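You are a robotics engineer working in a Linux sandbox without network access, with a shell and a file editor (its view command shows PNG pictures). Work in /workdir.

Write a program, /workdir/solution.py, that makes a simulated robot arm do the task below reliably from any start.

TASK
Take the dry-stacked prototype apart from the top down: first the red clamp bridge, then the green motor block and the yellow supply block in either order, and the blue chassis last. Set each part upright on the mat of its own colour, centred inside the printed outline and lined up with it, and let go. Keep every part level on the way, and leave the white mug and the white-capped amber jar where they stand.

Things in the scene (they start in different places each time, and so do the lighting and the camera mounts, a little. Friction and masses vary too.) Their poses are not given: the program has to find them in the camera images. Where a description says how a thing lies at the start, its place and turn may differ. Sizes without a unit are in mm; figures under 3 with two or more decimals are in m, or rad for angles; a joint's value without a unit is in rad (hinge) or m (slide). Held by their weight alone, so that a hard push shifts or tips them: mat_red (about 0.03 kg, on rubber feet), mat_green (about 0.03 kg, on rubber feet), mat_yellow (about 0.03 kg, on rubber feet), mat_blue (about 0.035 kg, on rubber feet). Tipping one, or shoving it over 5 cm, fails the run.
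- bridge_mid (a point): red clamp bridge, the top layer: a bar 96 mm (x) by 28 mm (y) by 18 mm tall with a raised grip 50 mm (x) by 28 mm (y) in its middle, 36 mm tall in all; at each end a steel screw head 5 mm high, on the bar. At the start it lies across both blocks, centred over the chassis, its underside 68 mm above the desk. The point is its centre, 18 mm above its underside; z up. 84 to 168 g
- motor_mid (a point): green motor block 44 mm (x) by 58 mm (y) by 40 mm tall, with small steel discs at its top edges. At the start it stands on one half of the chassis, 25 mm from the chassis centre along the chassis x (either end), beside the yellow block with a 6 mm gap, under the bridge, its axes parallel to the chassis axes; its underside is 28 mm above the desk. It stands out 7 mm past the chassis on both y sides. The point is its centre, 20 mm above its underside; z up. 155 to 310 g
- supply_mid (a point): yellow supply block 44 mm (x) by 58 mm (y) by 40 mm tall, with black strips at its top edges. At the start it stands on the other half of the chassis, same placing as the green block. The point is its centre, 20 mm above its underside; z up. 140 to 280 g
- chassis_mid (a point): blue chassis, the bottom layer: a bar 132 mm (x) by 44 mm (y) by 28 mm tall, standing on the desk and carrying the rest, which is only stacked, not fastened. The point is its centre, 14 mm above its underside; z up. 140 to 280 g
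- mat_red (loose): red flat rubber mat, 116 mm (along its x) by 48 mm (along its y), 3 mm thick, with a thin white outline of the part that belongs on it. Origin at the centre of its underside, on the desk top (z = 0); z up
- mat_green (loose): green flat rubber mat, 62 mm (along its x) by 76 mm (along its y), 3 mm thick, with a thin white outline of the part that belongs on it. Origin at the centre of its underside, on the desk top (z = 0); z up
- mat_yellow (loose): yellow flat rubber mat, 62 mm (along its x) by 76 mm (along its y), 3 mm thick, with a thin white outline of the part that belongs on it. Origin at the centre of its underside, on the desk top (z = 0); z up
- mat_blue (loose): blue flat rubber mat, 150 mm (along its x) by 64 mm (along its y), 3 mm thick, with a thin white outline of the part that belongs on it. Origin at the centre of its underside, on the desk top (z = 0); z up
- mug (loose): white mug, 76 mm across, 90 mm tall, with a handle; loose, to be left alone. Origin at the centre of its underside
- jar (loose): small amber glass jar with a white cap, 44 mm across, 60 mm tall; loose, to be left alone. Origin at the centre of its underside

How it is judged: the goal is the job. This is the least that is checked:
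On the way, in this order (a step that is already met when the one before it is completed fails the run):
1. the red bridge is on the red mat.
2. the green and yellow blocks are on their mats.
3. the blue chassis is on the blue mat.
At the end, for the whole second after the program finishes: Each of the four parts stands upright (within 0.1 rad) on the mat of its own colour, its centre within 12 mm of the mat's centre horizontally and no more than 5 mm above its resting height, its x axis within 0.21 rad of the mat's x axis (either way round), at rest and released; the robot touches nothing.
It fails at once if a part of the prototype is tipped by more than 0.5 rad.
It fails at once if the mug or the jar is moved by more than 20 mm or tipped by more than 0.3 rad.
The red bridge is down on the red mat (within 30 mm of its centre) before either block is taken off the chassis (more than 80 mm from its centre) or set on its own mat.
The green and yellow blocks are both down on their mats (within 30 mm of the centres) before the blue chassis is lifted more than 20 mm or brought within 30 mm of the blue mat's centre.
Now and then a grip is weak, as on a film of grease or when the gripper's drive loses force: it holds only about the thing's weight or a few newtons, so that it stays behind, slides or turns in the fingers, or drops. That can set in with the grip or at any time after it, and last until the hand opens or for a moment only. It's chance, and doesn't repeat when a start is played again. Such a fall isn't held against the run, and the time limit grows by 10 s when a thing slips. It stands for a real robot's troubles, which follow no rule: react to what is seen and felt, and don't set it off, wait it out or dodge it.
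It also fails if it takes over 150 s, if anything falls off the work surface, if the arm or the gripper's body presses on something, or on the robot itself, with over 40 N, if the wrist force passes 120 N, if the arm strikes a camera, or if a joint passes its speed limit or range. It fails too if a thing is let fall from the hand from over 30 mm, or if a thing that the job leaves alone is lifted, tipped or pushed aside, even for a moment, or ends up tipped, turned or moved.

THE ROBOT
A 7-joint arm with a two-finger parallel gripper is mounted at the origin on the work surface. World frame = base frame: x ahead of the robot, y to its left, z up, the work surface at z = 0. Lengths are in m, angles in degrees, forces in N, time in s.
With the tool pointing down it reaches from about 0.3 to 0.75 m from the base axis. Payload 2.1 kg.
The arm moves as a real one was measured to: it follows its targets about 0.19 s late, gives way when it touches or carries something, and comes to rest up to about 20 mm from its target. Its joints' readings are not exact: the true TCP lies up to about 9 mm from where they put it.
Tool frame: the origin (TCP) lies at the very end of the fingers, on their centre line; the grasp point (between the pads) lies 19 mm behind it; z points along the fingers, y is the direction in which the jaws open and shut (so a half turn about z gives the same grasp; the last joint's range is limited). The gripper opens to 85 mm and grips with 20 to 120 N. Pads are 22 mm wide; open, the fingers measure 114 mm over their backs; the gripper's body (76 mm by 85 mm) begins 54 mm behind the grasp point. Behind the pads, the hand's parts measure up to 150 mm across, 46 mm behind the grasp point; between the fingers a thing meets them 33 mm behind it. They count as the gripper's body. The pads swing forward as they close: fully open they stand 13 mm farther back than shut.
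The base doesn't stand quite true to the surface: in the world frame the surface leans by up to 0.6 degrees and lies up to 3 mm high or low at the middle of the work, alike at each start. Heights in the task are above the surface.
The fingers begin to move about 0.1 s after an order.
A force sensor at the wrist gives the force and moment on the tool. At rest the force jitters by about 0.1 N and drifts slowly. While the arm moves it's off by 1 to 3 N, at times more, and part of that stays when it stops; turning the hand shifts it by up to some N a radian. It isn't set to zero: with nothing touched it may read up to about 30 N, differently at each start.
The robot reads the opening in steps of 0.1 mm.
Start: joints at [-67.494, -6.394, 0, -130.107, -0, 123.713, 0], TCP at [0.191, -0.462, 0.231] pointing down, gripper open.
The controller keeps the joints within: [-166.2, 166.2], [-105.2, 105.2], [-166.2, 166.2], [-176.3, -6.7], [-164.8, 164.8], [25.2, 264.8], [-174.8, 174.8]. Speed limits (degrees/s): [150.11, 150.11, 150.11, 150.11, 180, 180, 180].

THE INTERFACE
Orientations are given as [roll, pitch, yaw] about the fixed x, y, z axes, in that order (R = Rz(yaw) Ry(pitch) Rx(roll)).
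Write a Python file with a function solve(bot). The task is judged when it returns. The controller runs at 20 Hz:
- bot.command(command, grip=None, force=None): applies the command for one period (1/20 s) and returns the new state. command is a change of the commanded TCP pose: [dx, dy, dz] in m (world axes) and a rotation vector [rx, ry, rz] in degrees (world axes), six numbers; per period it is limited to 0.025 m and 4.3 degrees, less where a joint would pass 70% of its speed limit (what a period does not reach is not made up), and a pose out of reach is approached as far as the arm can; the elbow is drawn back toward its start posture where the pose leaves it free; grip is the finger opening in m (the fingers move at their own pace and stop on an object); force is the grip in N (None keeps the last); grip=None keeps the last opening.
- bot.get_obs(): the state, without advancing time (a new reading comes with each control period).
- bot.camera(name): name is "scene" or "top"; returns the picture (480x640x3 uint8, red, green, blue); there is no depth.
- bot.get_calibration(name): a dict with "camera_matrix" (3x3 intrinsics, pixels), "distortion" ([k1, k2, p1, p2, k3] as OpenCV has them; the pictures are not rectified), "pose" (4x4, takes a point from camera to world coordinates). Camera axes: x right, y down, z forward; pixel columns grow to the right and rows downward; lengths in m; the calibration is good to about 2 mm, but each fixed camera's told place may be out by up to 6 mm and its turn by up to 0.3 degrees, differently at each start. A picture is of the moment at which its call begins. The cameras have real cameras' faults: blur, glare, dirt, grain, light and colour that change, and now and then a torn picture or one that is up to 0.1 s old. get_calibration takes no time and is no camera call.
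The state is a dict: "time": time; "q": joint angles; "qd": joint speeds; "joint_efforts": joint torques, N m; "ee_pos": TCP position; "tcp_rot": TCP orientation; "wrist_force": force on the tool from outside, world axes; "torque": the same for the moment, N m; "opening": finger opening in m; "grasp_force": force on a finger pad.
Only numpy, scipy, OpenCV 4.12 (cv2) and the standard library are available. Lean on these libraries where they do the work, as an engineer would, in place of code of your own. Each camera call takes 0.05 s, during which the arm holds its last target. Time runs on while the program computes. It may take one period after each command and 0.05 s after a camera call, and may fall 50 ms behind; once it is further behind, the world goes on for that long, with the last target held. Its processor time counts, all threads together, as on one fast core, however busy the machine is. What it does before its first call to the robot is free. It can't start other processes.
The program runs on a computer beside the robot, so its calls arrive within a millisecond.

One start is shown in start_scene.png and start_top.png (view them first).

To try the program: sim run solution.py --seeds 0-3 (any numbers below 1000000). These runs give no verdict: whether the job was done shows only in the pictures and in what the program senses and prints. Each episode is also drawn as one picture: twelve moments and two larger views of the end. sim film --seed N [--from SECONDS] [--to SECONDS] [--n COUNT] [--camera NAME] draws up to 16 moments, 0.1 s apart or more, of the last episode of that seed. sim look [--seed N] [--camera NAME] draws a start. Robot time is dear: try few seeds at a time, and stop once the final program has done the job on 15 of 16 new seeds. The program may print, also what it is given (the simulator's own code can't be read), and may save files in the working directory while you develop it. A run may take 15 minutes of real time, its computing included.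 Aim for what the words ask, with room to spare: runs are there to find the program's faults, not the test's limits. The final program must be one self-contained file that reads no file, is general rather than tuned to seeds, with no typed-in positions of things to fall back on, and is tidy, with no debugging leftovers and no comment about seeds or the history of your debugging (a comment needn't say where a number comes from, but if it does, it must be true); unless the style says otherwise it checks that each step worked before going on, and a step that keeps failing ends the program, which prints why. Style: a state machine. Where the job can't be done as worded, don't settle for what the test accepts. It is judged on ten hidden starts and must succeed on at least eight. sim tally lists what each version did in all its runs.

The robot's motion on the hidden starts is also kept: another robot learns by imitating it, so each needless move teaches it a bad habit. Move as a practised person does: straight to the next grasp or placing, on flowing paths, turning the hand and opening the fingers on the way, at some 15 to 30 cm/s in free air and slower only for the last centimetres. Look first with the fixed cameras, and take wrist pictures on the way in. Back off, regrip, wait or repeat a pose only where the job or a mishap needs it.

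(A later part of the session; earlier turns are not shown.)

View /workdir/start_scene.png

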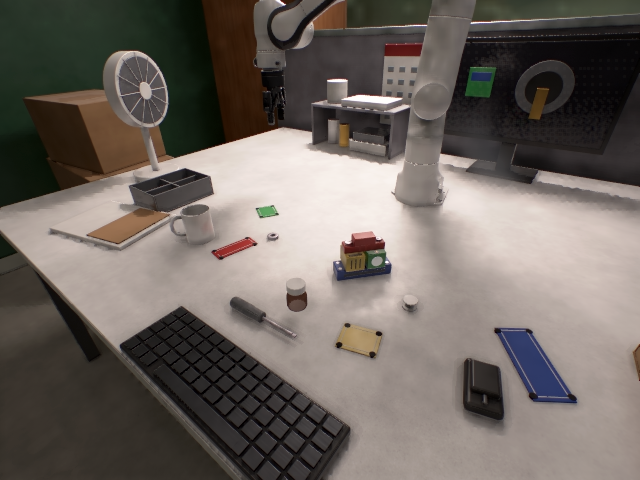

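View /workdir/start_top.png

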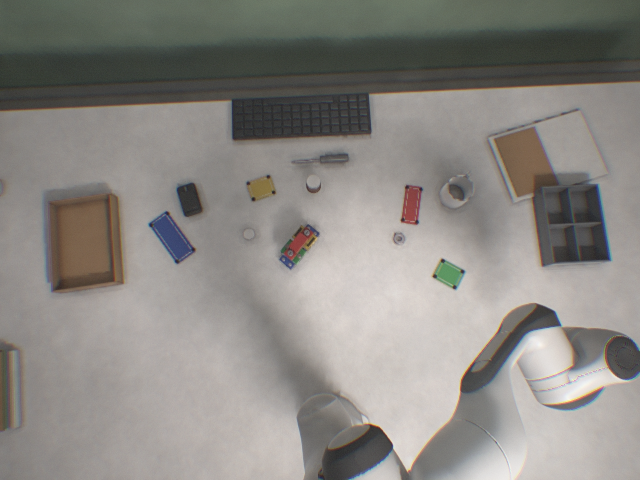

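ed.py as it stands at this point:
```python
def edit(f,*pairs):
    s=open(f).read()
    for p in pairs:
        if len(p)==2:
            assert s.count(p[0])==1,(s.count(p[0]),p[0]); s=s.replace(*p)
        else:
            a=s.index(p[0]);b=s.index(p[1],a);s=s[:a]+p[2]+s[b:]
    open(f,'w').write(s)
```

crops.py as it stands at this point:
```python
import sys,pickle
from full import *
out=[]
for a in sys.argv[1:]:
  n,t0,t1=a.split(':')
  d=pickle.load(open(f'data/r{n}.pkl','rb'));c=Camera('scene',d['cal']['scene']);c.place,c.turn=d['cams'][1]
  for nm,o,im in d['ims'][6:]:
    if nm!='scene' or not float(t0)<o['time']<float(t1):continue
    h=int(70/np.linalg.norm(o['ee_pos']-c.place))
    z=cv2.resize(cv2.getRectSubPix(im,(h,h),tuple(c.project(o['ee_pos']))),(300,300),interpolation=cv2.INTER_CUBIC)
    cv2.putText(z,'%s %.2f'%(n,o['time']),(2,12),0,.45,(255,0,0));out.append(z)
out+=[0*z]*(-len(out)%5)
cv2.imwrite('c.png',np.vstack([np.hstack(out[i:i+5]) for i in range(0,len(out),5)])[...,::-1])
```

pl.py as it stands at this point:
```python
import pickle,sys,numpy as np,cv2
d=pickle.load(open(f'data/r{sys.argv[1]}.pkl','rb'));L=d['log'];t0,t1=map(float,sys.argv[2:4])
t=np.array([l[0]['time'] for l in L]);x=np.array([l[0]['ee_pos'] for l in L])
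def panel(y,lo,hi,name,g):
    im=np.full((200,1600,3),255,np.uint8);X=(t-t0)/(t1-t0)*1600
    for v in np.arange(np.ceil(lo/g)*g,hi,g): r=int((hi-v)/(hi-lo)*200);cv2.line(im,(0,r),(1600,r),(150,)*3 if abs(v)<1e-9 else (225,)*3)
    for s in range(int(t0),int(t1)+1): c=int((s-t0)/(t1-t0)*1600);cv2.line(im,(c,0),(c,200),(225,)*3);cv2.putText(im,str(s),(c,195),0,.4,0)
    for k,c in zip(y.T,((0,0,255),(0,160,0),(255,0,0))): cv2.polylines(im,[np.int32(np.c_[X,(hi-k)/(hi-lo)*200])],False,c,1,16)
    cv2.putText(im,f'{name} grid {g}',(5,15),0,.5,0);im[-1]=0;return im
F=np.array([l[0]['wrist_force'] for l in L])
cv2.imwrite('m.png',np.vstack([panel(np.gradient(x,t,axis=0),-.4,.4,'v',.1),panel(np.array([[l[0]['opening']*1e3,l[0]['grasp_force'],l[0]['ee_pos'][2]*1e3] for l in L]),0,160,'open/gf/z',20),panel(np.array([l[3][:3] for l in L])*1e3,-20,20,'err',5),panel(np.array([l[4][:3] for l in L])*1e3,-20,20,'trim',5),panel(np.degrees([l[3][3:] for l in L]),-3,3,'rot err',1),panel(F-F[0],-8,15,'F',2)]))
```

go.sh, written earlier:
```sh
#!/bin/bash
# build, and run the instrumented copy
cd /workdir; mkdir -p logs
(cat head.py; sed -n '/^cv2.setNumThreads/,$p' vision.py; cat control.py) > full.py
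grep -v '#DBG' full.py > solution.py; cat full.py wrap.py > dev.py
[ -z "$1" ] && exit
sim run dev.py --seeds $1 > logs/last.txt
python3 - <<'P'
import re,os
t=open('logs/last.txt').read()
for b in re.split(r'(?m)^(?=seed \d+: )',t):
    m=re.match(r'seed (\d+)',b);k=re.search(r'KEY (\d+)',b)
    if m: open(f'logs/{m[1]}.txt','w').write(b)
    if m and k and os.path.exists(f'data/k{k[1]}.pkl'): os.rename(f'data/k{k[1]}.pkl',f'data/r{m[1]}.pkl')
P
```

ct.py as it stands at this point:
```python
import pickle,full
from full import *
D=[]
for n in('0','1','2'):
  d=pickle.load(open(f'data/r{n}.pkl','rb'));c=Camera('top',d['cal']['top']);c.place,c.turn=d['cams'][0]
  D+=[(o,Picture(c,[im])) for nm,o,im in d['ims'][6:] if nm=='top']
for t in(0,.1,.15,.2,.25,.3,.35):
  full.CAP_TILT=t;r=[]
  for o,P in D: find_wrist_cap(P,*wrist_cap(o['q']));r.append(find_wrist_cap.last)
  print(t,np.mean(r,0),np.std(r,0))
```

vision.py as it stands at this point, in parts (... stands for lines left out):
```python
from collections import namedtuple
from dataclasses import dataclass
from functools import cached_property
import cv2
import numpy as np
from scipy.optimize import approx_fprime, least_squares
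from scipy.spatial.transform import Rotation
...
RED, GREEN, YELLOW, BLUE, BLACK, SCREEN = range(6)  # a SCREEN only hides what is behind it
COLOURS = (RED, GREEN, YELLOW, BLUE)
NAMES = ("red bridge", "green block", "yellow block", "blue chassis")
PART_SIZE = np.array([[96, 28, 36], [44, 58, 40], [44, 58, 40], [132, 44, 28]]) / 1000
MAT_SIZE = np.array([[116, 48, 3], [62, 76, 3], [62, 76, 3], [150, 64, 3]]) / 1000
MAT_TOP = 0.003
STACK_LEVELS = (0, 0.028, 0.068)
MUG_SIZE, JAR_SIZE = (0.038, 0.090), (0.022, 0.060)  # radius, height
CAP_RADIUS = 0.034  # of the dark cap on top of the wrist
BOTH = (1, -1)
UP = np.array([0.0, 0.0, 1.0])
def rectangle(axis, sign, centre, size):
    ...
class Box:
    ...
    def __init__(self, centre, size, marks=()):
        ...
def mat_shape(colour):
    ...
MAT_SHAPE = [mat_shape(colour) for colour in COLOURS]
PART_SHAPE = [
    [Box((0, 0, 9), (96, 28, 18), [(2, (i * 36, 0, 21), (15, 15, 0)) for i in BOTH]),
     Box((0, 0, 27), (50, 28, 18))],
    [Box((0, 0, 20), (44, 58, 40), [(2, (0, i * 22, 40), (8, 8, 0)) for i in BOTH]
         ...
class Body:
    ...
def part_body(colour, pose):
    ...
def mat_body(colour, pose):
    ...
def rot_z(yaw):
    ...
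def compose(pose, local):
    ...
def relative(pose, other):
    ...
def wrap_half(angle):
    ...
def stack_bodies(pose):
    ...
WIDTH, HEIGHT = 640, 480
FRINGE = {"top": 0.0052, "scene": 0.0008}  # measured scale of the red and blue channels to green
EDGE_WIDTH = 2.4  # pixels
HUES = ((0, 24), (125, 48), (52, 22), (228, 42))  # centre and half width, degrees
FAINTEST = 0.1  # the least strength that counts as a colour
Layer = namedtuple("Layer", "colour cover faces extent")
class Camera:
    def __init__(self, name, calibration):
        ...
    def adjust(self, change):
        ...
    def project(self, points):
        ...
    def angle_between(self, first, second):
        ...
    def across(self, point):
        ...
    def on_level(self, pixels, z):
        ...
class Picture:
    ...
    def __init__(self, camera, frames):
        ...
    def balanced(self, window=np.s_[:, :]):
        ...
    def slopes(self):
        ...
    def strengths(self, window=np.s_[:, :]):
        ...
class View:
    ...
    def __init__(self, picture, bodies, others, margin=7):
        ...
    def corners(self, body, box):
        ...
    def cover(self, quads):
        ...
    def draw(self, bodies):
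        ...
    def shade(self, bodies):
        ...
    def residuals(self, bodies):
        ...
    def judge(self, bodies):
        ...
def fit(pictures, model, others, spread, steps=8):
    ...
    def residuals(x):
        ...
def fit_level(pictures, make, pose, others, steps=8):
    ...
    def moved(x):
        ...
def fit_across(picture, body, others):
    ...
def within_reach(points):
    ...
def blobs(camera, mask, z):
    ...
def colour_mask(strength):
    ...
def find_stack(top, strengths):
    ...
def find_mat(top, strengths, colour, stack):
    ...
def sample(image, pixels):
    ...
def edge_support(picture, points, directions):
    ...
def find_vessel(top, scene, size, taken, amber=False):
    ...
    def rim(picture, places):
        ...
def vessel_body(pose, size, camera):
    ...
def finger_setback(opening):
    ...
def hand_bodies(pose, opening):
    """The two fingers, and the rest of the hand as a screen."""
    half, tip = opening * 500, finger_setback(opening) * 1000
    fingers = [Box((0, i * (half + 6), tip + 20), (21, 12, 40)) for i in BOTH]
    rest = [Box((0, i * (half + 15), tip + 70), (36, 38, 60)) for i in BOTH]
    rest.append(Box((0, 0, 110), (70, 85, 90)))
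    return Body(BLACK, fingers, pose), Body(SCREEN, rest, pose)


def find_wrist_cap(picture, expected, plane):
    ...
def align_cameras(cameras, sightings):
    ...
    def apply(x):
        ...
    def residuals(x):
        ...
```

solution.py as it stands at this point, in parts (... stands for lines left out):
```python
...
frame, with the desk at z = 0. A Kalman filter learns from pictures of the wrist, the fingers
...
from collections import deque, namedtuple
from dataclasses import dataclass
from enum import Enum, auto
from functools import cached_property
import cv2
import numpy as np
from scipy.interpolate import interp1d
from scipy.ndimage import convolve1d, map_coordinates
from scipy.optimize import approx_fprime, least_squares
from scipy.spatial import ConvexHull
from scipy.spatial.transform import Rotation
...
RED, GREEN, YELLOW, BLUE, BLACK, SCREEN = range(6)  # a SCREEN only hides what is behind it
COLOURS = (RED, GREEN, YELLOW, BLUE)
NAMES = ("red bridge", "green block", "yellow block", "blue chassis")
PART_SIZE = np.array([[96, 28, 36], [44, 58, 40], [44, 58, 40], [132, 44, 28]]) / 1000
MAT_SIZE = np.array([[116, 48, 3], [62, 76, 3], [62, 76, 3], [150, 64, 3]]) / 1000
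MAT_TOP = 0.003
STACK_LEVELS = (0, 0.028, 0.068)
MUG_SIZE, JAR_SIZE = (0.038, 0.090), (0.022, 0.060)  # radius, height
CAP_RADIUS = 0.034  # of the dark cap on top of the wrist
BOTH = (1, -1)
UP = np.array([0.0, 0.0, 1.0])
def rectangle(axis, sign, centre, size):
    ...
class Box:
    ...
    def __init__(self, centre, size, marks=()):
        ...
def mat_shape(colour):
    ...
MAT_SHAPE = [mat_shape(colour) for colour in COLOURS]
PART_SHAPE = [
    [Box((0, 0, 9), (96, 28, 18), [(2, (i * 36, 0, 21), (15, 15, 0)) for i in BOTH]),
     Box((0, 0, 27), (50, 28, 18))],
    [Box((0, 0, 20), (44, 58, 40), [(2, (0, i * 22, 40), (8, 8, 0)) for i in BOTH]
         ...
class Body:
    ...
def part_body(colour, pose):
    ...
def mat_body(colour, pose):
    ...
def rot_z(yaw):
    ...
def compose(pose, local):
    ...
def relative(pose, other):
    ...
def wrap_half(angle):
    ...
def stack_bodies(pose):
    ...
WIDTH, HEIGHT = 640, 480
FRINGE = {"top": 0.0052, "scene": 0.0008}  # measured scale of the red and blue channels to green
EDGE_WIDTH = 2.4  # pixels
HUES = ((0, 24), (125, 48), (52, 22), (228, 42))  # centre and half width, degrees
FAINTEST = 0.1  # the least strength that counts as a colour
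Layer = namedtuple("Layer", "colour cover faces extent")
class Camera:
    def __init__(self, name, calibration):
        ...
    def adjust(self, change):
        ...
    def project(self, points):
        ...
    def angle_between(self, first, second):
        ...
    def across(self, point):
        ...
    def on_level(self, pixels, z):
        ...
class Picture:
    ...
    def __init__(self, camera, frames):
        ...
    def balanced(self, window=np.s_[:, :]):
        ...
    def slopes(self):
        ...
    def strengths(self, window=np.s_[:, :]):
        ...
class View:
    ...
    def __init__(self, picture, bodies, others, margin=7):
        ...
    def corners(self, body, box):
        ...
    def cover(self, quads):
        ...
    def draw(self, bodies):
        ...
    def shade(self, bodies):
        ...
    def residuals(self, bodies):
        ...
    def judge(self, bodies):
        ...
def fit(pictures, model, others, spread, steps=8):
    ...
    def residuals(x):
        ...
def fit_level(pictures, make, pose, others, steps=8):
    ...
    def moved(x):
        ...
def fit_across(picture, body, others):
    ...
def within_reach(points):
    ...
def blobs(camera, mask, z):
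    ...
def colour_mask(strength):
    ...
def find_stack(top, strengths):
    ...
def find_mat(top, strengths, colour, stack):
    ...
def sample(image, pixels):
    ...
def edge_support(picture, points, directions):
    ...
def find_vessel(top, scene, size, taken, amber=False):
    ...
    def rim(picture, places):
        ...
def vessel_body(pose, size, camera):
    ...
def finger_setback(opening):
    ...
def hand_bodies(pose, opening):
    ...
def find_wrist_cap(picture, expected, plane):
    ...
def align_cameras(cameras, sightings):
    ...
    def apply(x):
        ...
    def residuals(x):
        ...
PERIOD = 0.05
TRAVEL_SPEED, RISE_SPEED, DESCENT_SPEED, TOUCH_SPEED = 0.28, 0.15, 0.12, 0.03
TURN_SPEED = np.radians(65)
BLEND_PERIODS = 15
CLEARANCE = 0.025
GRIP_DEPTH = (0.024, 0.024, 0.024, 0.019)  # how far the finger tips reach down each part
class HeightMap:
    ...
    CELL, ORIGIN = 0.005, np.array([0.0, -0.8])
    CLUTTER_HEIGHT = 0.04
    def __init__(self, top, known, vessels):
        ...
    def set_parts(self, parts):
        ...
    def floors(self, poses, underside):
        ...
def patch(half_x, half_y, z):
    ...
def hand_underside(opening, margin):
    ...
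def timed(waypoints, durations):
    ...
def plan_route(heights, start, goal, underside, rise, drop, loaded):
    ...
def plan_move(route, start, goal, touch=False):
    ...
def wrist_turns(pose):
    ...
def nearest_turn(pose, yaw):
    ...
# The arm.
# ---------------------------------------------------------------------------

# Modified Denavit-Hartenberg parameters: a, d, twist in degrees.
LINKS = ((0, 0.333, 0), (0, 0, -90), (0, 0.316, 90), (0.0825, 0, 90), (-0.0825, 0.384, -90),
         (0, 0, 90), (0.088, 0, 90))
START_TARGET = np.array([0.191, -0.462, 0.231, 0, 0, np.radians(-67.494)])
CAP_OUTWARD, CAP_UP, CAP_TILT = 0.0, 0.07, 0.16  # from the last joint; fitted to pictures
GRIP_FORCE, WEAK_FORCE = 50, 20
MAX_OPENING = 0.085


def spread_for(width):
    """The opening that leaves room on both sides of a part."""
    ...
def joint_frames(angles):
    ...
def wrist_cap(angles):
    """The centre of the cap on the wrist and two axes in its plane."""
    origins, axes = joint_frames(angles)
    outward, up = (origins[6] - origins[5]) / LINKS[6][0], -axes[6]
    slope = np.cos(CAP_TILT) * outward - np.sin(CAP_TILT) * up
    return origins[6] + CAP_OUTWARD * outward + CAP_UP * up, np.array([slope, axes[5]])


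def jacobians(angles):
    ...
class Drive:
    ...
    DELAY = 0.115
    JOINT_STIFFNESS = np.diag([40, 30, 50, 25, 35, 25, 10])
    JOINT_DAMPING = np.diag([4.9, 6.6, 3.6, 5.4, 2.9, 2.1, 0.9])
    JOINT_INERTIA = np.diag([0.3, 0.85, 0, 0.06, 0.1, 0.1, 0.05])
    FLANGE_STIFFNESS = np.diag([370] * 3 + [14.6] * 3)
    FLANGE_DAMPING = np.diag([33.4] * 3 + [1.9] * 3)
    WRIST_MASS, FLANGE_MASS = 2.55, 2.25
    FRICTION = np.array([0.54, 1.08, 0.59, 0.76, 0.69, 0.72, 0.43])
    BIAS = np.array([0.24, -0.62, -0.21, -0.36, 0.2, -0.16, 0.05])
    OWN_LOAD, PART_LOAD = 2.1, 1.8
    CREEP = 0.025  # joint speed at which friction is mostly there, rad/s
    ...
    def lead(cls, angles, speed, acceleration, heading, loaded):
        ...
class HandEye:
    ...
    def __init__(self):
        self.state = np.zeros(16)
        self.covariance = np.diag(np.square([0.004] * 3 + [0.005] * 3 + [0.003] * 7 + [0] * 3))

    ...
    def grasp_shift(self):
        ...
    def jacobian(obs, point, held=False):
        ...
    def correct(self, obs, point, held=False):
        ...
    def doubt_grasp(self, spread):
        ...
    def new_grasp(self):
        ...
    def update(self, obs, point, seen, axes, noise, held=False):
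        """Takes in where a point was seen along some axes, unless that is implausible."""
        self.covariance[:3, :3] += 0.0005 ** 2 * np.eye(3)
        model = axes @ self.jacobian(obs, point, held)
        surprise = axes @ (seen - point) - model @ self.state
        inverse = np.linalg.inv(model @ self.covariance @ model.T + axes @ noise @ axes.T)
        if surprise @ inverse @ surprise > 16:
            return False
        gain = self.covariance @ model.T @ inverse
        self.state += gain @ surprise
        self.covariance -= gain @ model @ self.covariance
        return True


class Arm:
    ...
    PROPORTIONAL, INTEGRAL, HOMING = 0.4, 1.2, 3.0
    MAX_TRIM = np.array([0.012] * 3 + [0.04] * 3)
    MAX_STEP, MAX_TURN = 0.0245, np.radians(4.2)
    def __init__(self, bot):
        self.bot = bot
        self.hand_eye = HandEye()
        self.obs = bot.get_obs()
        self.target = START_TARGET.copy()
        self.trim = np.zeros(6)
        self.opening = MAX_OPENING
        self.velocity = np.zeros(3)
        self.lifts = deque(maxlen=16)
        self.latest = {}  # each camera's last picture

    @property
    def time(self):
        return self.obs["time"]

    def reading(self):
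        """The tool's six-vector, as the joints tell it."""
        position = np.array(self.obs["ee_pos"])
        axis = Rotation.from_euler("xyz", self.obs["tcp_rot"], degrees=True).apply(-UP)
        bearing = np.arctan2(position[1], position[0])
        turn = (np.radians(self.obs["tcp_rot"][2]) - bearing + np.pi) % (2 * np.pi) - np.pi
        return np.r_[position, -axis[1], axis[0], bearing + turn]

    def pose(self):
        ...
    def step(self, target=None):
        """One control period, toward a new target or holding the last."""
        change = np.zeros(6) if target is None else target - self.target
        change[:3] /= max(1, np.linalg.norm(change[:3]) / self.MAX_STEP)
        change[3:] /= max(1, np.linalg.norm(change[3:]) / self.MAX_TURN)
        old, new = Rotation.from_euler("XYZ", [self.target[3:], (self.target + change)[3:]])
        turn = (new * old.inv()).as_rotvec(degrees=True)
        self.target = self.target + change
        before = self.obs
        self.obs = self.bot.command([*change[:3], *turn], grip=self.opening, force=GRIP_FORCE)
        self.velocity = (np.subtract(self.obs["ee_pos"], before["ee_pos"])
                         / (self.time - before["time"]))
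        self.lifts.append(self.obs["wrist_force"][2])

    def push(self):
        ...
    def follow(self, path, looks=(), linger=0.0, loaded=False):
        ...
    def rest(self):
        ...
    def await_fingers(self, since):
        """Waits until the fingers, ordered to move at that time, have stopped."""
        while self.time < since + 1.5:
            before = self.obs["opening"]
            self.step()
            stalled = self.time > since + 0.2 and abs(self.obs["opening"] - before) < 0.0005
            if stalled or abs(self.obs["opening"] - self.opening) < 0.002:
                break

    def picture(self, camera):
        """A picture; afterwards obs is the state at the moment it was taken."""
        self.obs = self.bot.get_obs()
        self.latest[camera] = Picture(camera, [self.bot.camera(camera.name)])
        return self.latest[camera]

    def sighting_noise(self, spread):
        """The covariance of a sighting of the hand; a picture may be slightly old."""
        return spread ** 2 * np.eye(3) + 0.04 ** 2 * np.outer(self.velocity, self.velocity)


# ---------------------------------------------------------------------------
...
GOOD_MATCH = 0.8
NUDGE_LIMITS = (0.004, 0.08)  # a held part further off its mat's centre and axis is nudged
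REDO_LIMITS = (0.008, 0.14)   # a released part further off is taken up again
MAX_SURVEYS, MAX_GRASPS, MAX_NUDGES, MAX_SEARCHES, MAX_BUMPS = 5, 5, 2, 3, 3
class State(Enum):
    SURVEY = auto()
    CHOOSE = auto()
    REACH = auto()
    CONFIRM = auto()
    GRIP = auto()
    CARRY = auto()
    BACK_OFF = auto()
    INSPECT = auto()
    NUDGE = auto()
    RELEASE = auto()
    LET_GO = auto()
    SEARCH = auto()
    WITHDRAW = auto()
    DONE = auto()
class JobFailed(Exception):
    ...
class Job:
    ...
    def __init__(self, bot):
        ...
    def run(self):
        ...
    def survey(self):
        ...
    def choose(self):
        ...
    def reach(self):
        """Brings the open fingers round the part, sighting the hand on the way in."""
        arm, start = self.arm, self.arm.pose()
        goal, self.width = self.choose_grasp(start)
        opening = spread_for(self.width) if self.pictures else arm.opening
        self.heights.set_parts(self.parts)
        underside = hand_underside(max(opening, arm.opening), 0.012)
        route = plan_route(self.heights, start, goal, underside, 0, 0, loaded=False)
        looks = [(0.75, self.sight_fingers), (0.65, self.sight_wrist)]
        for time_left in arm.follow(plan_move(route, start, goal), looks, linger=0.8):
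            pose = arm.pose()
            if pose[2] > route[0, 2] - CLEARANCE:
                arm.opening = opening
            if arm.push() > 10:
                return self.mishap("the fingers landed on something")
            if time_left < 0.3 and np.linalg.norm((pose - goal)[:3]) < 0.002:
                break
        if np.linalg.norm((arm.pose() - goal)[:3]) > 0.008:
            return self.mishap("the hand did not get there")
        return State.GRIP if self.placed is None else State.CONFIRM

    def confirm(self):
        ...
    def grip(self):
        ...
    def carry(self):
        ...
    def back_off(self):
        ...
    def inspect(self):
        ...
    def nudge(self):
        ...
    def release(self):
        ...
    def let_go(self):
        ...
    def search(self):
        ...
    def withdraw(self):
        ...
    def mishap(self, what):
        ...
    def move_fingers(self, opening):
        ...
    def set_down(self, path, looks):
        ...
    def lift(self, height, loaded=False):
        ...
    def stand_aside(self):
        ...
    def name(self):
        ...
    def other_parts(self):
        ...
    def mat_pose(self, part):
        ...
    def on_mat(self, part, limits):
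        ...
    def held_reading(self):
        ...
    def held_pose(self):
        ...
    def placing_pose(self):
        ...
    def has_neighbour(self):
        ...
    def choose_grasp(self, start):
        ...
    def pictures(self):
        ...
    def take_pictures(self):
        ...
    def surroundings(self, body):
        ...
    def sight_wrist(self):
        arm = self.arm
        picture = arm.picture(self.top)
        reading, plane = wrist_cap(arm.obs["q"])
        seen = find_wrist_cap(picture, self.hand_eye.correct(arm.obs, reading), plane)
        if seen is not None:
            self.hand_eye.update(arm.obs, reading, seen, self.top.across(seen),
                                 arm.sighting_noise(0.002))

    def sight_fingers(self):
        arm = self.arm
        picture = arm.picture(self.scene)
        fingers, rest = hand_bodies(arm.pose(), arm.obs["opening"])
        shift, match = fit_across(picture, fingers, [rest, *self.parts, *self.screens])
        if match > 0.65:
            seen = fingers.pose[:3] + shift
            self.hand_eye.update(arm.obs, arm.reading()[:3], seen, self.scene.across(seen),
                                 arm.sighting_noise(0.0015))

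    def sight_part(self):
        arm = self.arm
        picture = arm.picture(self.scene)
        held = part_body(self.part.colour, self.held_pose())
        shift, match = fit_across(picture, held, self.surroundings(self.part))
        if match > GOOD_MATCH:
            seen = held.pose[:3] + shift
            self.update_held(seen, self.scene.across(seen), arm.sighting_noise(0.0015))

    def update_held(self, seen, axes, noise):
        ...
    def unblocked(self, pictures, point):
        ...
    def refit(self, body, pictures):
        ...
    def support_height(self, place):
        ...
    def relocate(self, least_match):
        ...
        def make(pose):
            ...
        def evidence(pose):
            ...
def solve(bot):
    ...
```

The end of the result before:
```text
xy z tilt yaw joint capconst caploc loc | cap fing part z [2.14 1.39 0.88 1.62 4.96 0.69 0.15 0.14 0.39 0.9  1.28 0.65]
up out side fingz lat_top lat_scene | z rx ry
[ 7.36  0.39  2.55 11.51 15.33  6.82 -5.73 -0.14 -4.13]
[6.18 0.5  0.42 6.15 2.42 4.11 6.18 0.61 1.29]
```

```bash
cd /workdir; python3 - <<'E'
import pickle
from solution import *
d=pickle.load(open('data/r0.pkl','rb'))
for nm,o,im in d['ims'][6:]:
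    if nm=='top': print(round(o['time'],1),(o['ee_pos']*1e3).round(),(HandEye.jacobian(o,o['ee_pos'])@d['kf']*1e3).round(1))
ims=[]
for n in range(6):
    d=pickle.load(open(f'data/r{n}.pkl','rb'));h=d['hm'];im=cv2.resize(np.dstack([np.uint8(255-h*2500)]*3),None,fx=2.5,fy=2.5,interpolation=0)
    for l in d['log']:
        p=l[0]['ee_pos'];cv2.circle(im,(int((p[1]+.8)*500),int(p[0]*500)),1,(0,0,255) if l[0]['grasp_force']>1 else (255,0,0),-1)
    ims.append(im[::-1,::-1][:400])
cv2.imwrite('m.png',np.vstack([np.hstack(ims[i:i+2]) for i in(0,2,4)]))
E
grep -h -A1 'fingers' logs/[0-5].txt | tr -d '\n' | sed 's/--/\n/g'
```

View /workdir/m.png

```text
3.3 [448.  44.  95.] [0.3 3.  4.3]
3.9 [449.  41.  74.] [0.3 3.1 4.4]
6.4 [649. 206.  23.] [-0.   3.6  4.8]
7.0 [651. 205.   7.] [-0.1  3.6  4.8]
9.2 [456.  66.  51.] [0.2 3.2 4.4]
9.7 [456.  64.  33.] [0.1 3.2 4.4]
12.9 [ 573. -406.   35.] [1.2 4.3 1.9]
13.6 [ 574. -406.   10.] [1.1 4.4 1.9]
16.4 [441.  17.  52.] [0.2 3.2 4.3]
16.8 [440.  15.  37.] [0.2 3.2 4.3]
18.9 [672. -50.  34.] [0.3 4.  3.2]
19.6 [675. -51.  11.] [0.3 4.1 3.2]
21.6 [448.  38.  20.] [0.1 3.3 4.3]
22.0 [446.  39.   2.] [0.  3.4 4.4]
24.6 [587. 379.  19.] [-0.3  3.3  5.7]
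25.1 [589. 376.   5.] [-0.3  3.3  5.7]
26.6 [590. 376.  74.] [-0.2  3.1  5.6]
       fingers 0.87       3.23 kf sight_fingers [ 4.6 -3.4] 1.5       cap [34.47  0.81]
       fingers 0.82       9.08 kf sight_fingers [1.8 1.6] 0.8       cap [34.41  0.69]
       fingers 0.83       16.33 kf sight_fingers [ 0.  -0.3] 0.0       cap [34.07  0.83]
       fingers 0.81       21.53 kf sight_fingers [-0.2  1.6] 0.2       cap [34.22  0.81]
       fingers 0.76       3.96 kf sight_fingers [ 7.7 -2.3] 2.5       cap [33.65  0.98]
       fingers 0.81       12.01 kf sight_fingers [ 0.2 -0. ] 0.0       cap [33.77  0.98]
       fingers 0.73       17.31 kf sight_fingers [ 1.  -0.2] 0.2       cap [33.55  0.98]
       fingers 0.82       23.61 kf sight_fingers [0.5 2.1] 0.2       cap [33.76  1.  ]
       fingers 0.95       2.12 kf sight_fingers [ 0.1 -3.7] 0.2       cap [33.81  0.94]
       fingers 0.94       9.87 kf sight_fingers [-0.7  0.6] 0.1       cap [33.91  0.98]
       fingers 0.88       17.17 kf sight_fingers [-0.1 -1. ] 0.1       cap [33.77  0.98]
       fingers 0.85       21.62 kf sight_fingers [-1.  -0.3] 0.1       cap [33.72  0.98]
       fingers 0.65       cap [33.89  1.  ]
       fingers 0.43       cap [33.77  0.98]
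       fingers 0.73       18.30 kf sight_fingers [ 0.9 -2.1] 0.5       cap [33.69  0.96]
       fingers 0.78       26.85 kf sight_fingers [ 0.4 -0.5] 0.1       cap [33.71  1.  ]
       fingers 0.76       3.11 kf sight_fingers [ 3.5 -5.8] 1.8       cap [33.66  1.  ]
       fingers 0.77       9.86 kf sight_fingers [ 0.7 -1.9] 0.3       cap [33.56  1.  ]
       fingers 0.74       15.21 kf sight_fingers [-1.3 -1.9] 0.3       cap [33.71  1.  ]
       fingers 0.7       20.01 kf sight_fingers [-0.8  0.8] 0.2       cap [33.51  0.98]
       fingers 0.9       2.97 kf sight_fingers [ 2.1 -3.5] 0.4       cap [33.82  0.96]
       fingers 0.84       7.77 kf sight_fingers [ 2.2 -2.9] 0.5       cap [33.93  1.  ]
       fingers 0.89       13.07 kf sight_fingers [ 0.7 -1.3] 0.2       cap [33.68  0.98]
       fingers 0.77       20.17 kf sight_fingers [ 1.1 -1.8] 0.2       cap [33.83  1.  ]
```

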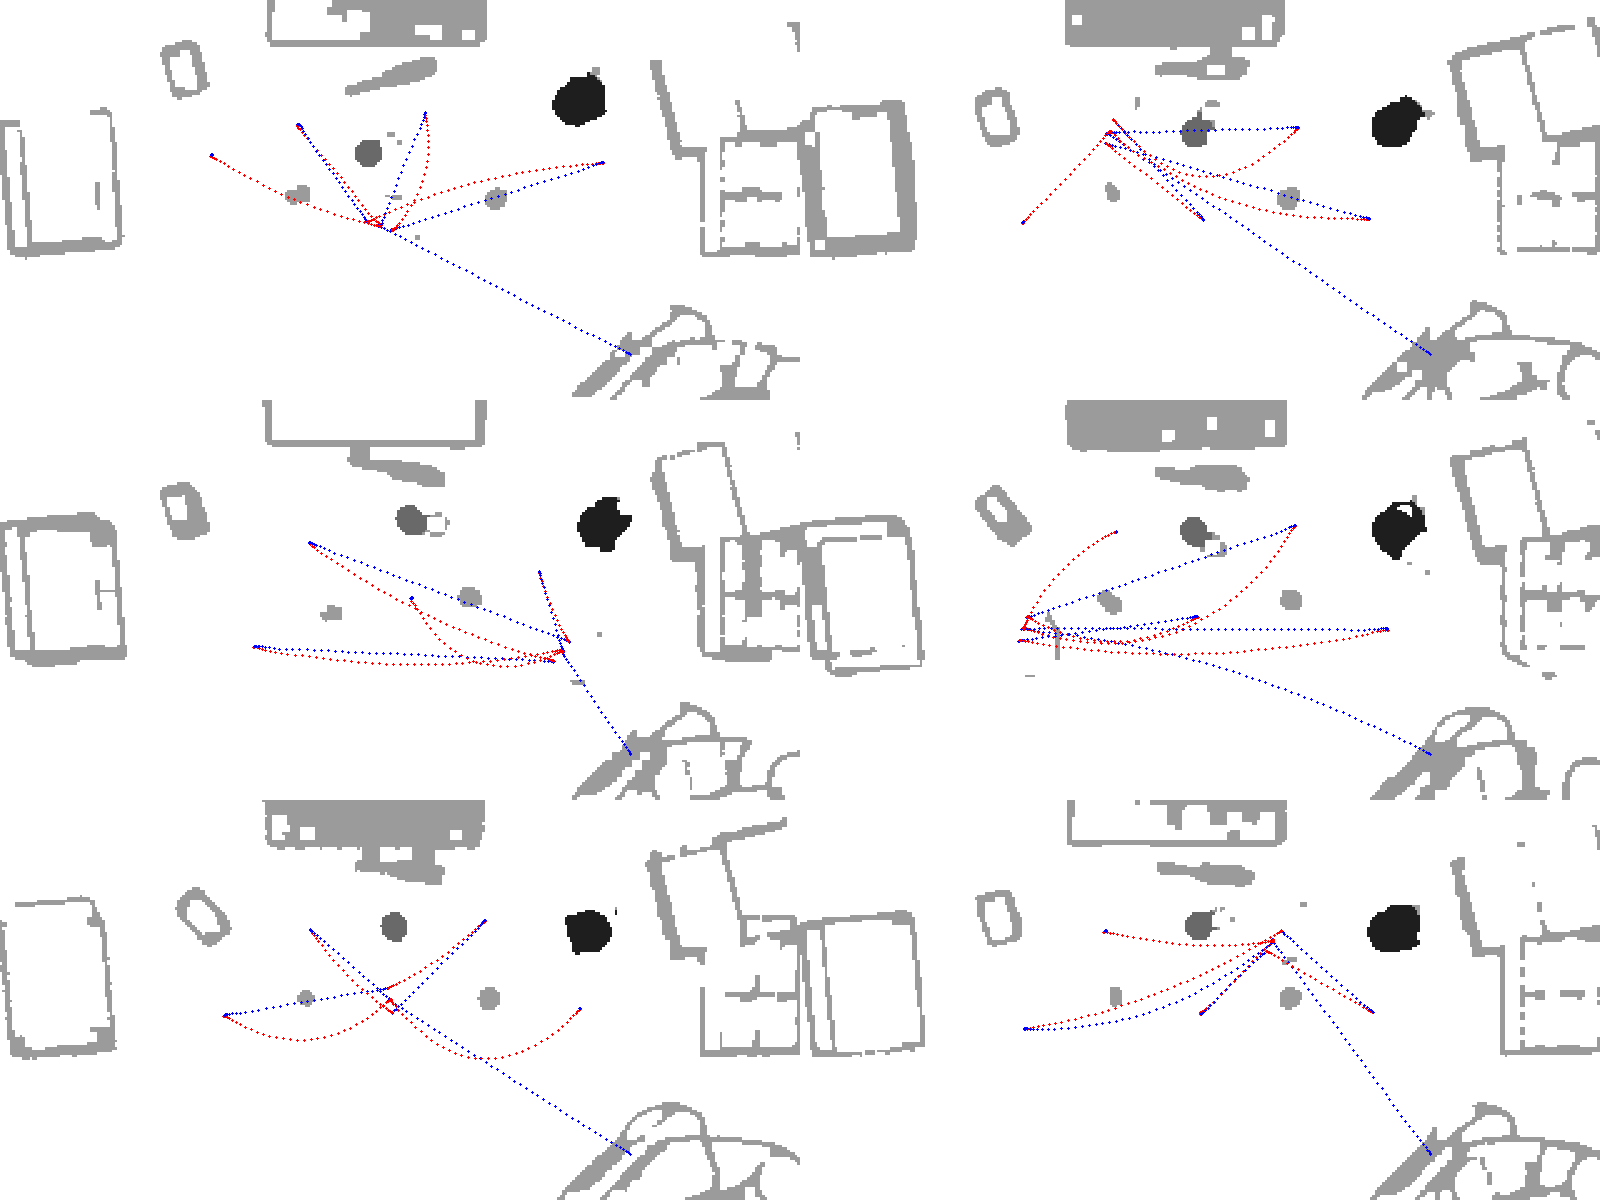

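```bash
cd /workdir; python3 - <<'E'
from ed import edit
edit('vision.py',("tip + 20), (21, 12, 40))","tip + 21.5), (21, 12, 37))"))
edit('control.py',("CAP_OUTWARD, CAP_UP, CAP_TILT = 0.0, 0.07, 0.16 ","CAP_ASIDE, CAP_UP, CAP_TILT = 0.0025, 0.069, 0.16 "),("CAP_OUTWARD * outward","CAP_ASIDE * axes[5]"),
("[0.004] * 3 + [0.005] * 3 + [0.003] * 7","[0.003] * 3 + [0.002] * 3 + [0.005] * 7"),
("        self.state = np.zeros(16)\n","        self.state = np.zeros(16)\n        self.state[[2, 4]] = 0.0025, -0.004  # the base's measured height and lean to the desk\n"),
("0.0005 ** 2 * np.eye(3)\n        model","0.0004 ** 2 * np.eye(3)\n        model"),
("> 16:\n","> 16:\n            self.covariance[:3, :3] += 0.0015 ** 2 * np.eye(3)\n"),
("        self.velocity = np.zeros(3)\n",""),
("        before = self.obs\n",""),
("        self.velocity = (np.sub","        self.lifts.append",""),
("    def reading(self)",'    @property\n    def velocity(self):\n        return jacobians(self.obs["q"])[2][:3] @ np.radians(self.obs["qd"])\n\n    def reading(self)'),
("    def sighting_noise","\n\n# ------",'''    def sighting(self, camera, seen, spread):
        """Place, measured axes and covariance for a point on the hand; pictures are a little old."""
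        velocity = self.velocity
        return (seen + 0.012 * velocity, camera.across(seen),
                spread ** 2 * np.eye(3) + 0.04 ** 2 * np.outer(velocity, velocity))
'''),
("seen, self.top.across(seen),\n                                 arm.sighting_noise(0.002))","*arm.sighting(self.top, seen, 0.0008))"),
("seen, self.scene.across(seen),\n                                 arm.sighting_noise(0.0015))","*arm.sighting(self.scene, seen, 0.0012))"),
("seen, self.scene.across(seen), arm.sighting_noise(0.0015))","*arm.sighting(self.scene, seen, 0.0015))"),
("        if match > 0.65:","        if match > 0.6:"),
("time_left < 0.3 and np.linalg.norm((pose - goal)[:3]) < 0.002","time_left < 0.3 and np.linalg.norm((pose - goal)[:3]) < 0.003"))
E
cat > sm.sh <<'E'
awk '/^seed.*: /{w=0} /WITHDRAW/{w=1} (w&&/refit/)||/^seed.*: (ran|stop|fail)|peaks|weak|NUDGE|SEARCH|BACK_OFF|relocate| s, |Done|Stopped|Error|File/' ${1:-logs/last.txt} | sed 's/moved \[[^]]*\]//; s/(forces.*limit)//' | cut -c1-200
E
./go.sh 6-11; sh sm.sh
```

```text
seed 6: ran (31.17 s, 0.38 s of it while the program computed)
  peaks : {'wrist_N': 10.73, 'joint_speed': 0.33}
       refit 0 [0.97 0.92]  vs mat [2.4 2.5] -0.013
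       refit 1 [0.95 0.92]  vs mat [3.2 1.7] 0.019
       refit 2 [0.97 0.96]  vs mat [2.6 1.1] -0.006
       refit 3 [0.97]  vs mat [1.  0.7] 0.003
    Done: all four parts are on their mats.
seed 7: ran (34.27 s, 0.32 s of it while the program computed)
  peaks : {'wrist_N': 9.06, 'joint_speed': 0.26}
    8.92 NUDGE
    10.32 NUDGE
       weak 28.87 14.9
       refit 0 [0.97 0.92]  vs mat [-5.5 -3.2] -0.048
       refit 1 [0.98 0.95]  vs mat [-0.  -1.2] -0.004
       refit 2 [0.98 0.97]  vs mat [0.5 0.4] 0.019
       refit 3 [0.98]  vs mat [1.1 0.5] -0.008
    Done: all four parts are on their mats.
seed 8: ran (28.48 s, 0.38 s of it while the program computed)
  peaks : {'wrist_N': 11.26, 'joint_speed': 0.31}
       refit 0 [0.97]  vs mat [-0.5  1.4] -0.032
       refit 1 [0.62]  vs mat [ 0.5 -0.1] 0.028
       refit 2 [0.98 0.96]  vs mat [0.4 1.5] -0.016
       refit 3 [0.95]  vs mat [ 0.2 -1.8] 0.015
    Done: all four parts are on their mats.
seed 9: ran (26.36 s, 0.31 s of it while the program computed)
  peaks : {'wrist_N': 9.58, 'joint_speed': 0.52}
       refit 0 [0.97 0.83]  vs mat [ 1.3 -0.9] -0.009
       refit 1 [0.96 0.93]  vs mat [ 2.3 -0.1] -0.015
       refit 2 [0.96 0.93]  vs mat [0.8 0.5] 0.007
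       refit 3 [0.97]  vs mat [0.2 1.8] -0.006
    Done: all four parts are on their mats.
seed 10: ran (31.53 s, 0.38 s of it while the program computed)
  peaks : {'wrist_N': 10.74, 'joint_speed': 0.33}
       refit 0 [0.97]  vs mat [-0.6 -1.9] -0.001
       refit 1 [0.96 0.94]  vs mat [ 0.2 -3.4] 0.017
       refit 2 [0.97 0.96]  vs mat [-1.5 -2.4] -0.008
       refit 3 [0.97]  vs mat [1.8 1.9] 0.001
    Done: all four parts are on their mats.
seed 11: ran (27.83 s, 0.28 s of it while the program computed)
  peaks : {'wrist_N': 11.1, 'joint_speed': 0.51}
       refit 0 [0.96]  vs mat [-2.3 -0. ] -0.011
       refit 1 [0.95 0.96]  vs mat [ 0.9 -1.8] 0.002
       refit 2 [0.98]  vs mat [0.7 0.4] -0.004
       refit 3 [0.94]  vs mat [ 0.4 -0.4] 0.001
    Done: all four parts are on their mats.
```

```bash
cd /workdir; head -75 logs/7.txt; grep -E 'kf|stands' logs/6.txt; python3 crops.py 7:0:16; python3 pl.py 7 4 14
```

View /workdir/c.png

```text
seed 7: ran (34.27 s, 0.32 s of it while the program computed)
  peaks (forces smoothed over 0.04 s; joint_speed as a share of its limit): {'wrist_N': 9.06, 'joint_speed': 0.26}
  printed:
    KEY 558365
    0.00 SURVEY
    0.57 CHOOSE
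    0.57 REACH
       fingers 0.82
       4.27 kf sight_fingers [0.6 1.6] 0.1
       cap [33.6  1. ]
       4.37 kf sight_wrist [-2.5  2.8] 1.4
       reach err [-0.5 -0.2 -1.3 -1.3] 0.25 red bridge 0.028
    4.67 GRIP
       cap [33.6   0.98]
       4.72 kf sight_wrist [ 0.  -0.1] 0.0
       grip 0.02726 50.327638909220695 [ 2.1  1.9 -8.  11.5]
       5.22 kf grip [0. 0.] 0.0
    5.22 CARRY
       part 0.91
       8.32 kf update_held [-0.9  3.6] 1.1
       cap [33.68  0.96]
       8.42 kf sight_wrist [ 1.1 -0.7] 0.5
       touch -0.3 [  7.  -7. -14.] [-0.2 -0.  -0.  -0.4  0.   5.8] [-0.8 -0.4  0.4  0.  -0.8 -6.6] est [-4.9 -0.6]
    8.87 INSPECT
       8.87 kf update_held [0.3] 0.0
       part 0.91
       8.87 kf update_held [-0.3  1.5] 0.7
       stands [-5.6 -1. ]
    8.92 NUDGE
       touch -0.6 [16. -6. 14.] [ 0.2  0.1 -0.2 -0.2  2.4  8.9] [-0.1  0.8 -1.2 -0.2 -0.1 -0.7] est [-5.3  0.4]
    10.27 INSPECT
       10.27 kf update_held [0.4] 0.1
       part 0.9
       10.27 kf update_held [0.1 1.3] 0.5
       stands [-5.8 -0.2]
    10.32 NUDGE
       touch -0.5 [ 13.  -3. -28.] [ 0.3 -0.  -0.   0.1 -0.1  5.7] [ 0.4  0.3 -1.1 -0.4 -1.8 -1.6] est [-4.5  0. ]
    11.62 INSPECT
       11.62 kf update_held [0.6] 0.2
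       part 0.91
       11.62 kf update_held [-0.2  0.8] 0.2
       stands [-5.1 -0.2]
    11.67 RELEASE
       cap [33.82  0.92]
       11.72 kf sight_wrist [0.8 0.3] 0.3
    11.92 CHOOSE
       refit 2 [0.97 0.97] moved [  0.1   0.5   0.  -11.3] vs mat [210.9 -83.8] 1.343
    11.92 REACH
       fingers 0.86
       14.97 kf sight_fingers [2.5 1.8] 1.1
       cap [33.89  1.  ]
       15.07 kf sight_wrist [-0.2  0.5] 0.1
       reach err [ 1.4 -0.1  0.1  0.8] 0.25 yellow block 0.058
    15.37 CONFIRM
       refit 0 [0.98 0.92] moved [  1.4   2.7   0.  -48.7] vs mat [-5.4 -3.3] -0.048
    15.37 GRIP
       cap [33.9  1. ]
       15.42 kf sight_wrist [-0.4  0. ] 0.1
       grip 0.057188 55.450215339660645 [ -0.4   3.4 -11.8   2.8]
       15.77 kf grip [-0.  0.] 0.0
    15.77 CARRY
       part 0.99
       17.87 kf update_held [-0.2  0.5] 0.0
       cap [33.78  0.96]
       18.02 kf sight_wrist [0.3 0. ] 0.0
       touch -0.4 [11.  5.  7.] [-0.   0.  -0.1  0.1  1.2  5.6] [ 0.9  0.3 -0.1  1.9  0.6 -2.1] est [1.4 0.4]
    18.52 INSPECT
       18.52 kf update_held [0.2] 0.0
       part 0.98
       18.52 kf update_held [ 0.2 -0.4] 0.1
       stands [1.3 0.2]
    18.57 RELEASE
       cap [33.73  1.  ]
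       18.62 kf sight_wrist [-0.  -0.1] 0.0
    18.82 CHOOSE
       2.40 kf sight_fingers [-2.7  7.2] 1.4
       2.50 kf sight_wrist [-2.  -5.6] 2.7
       2.90 kf sight_wrist [1.3 0.1] 0.5
       3.45 kf grip [ 0. -0.] 0.0
       5.55 kf update_held [0.8 0.8] 0.1
       5.65 kf sight_wrist [-1.6  0.7] 1.0
       6.05 kf update_held [0.4] 0.0
       6.05 kf update_held [-0.3 -0.6] 0.1
       stands [3.  0.6]
       6.15 kf sight_wrist [-0.  0.] 0.0
       8.35 kf sight_fingers [-1.9  5.3] 2.1
       8.45 kf sight_wrist [ 1.  -0.2] 0.5
       8.80 kf sight_wrist [ 1.  -0.4] 0.8
       9.15 kf grip [ 0. -0.] 0.0
       12.35 kf update_held [2.2 1. ] 0.8
       12.45 kf sight_wrist [-0.5  0.1] 0.1
       12.90 kf update_held [0.6] 0.1
       12.90 kf update_held [0.1 0.2] 0.0
       stands [2.4 1.7]
       13.00 kf sight_wrist [-0.4 -0. ] 0.1
       16.20 kf sight_fingers [-2.   2.9] 1.9
       16.30 kf sight_wrist [0.5 0.7] 0.4
       16.65 kf sight_wrist [ 0.4 -0.3] 0.2
       17.00 kf grip [-0.  0.] 0.0
       20.50 kf update_held [0.  1.4] 0.2
       20.60 kf sight_wrist [-0.6  0.4] 0.2
       21.00 kf update_held [-0.3] 0.0
       21.00 kf update_held [-0.8 -0.2] 0.2
       stands [2.6 1. ]
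       21.10 kf sight_wrist [-0.9 -0.2] 0.5
       24.70 kf sight_fingers [-1.2  1.6] 0.4
       24.80 kf sight_wrist [ 0.2 -0.1] 0.0
       25.15 kf sight_wrist [0.4 0.3] 0.2
       25.50 kf grip [-0.  0.] 0.0
       27.50 kf update_held [0.4 1. ] 0.1
       27.60 kf sight_wrist [-0.1  0.2] 0.0
       28.10 kf update_held [0.9] 0.5
       28.10 kf update_held [-0.4  0.1] 0.1
       stands [ 0.  -0.1]
       28.20 kf sight_wrist [0.2 0. ] 0.0
    kfstate [2.8, -1.6, 3.9, 0.9, -4.0, 0.9, 4.1, 2.5, 6.2, 3.2, 0.5, -4.4, -0.1, 0.1, -0.0, 0.1]
```

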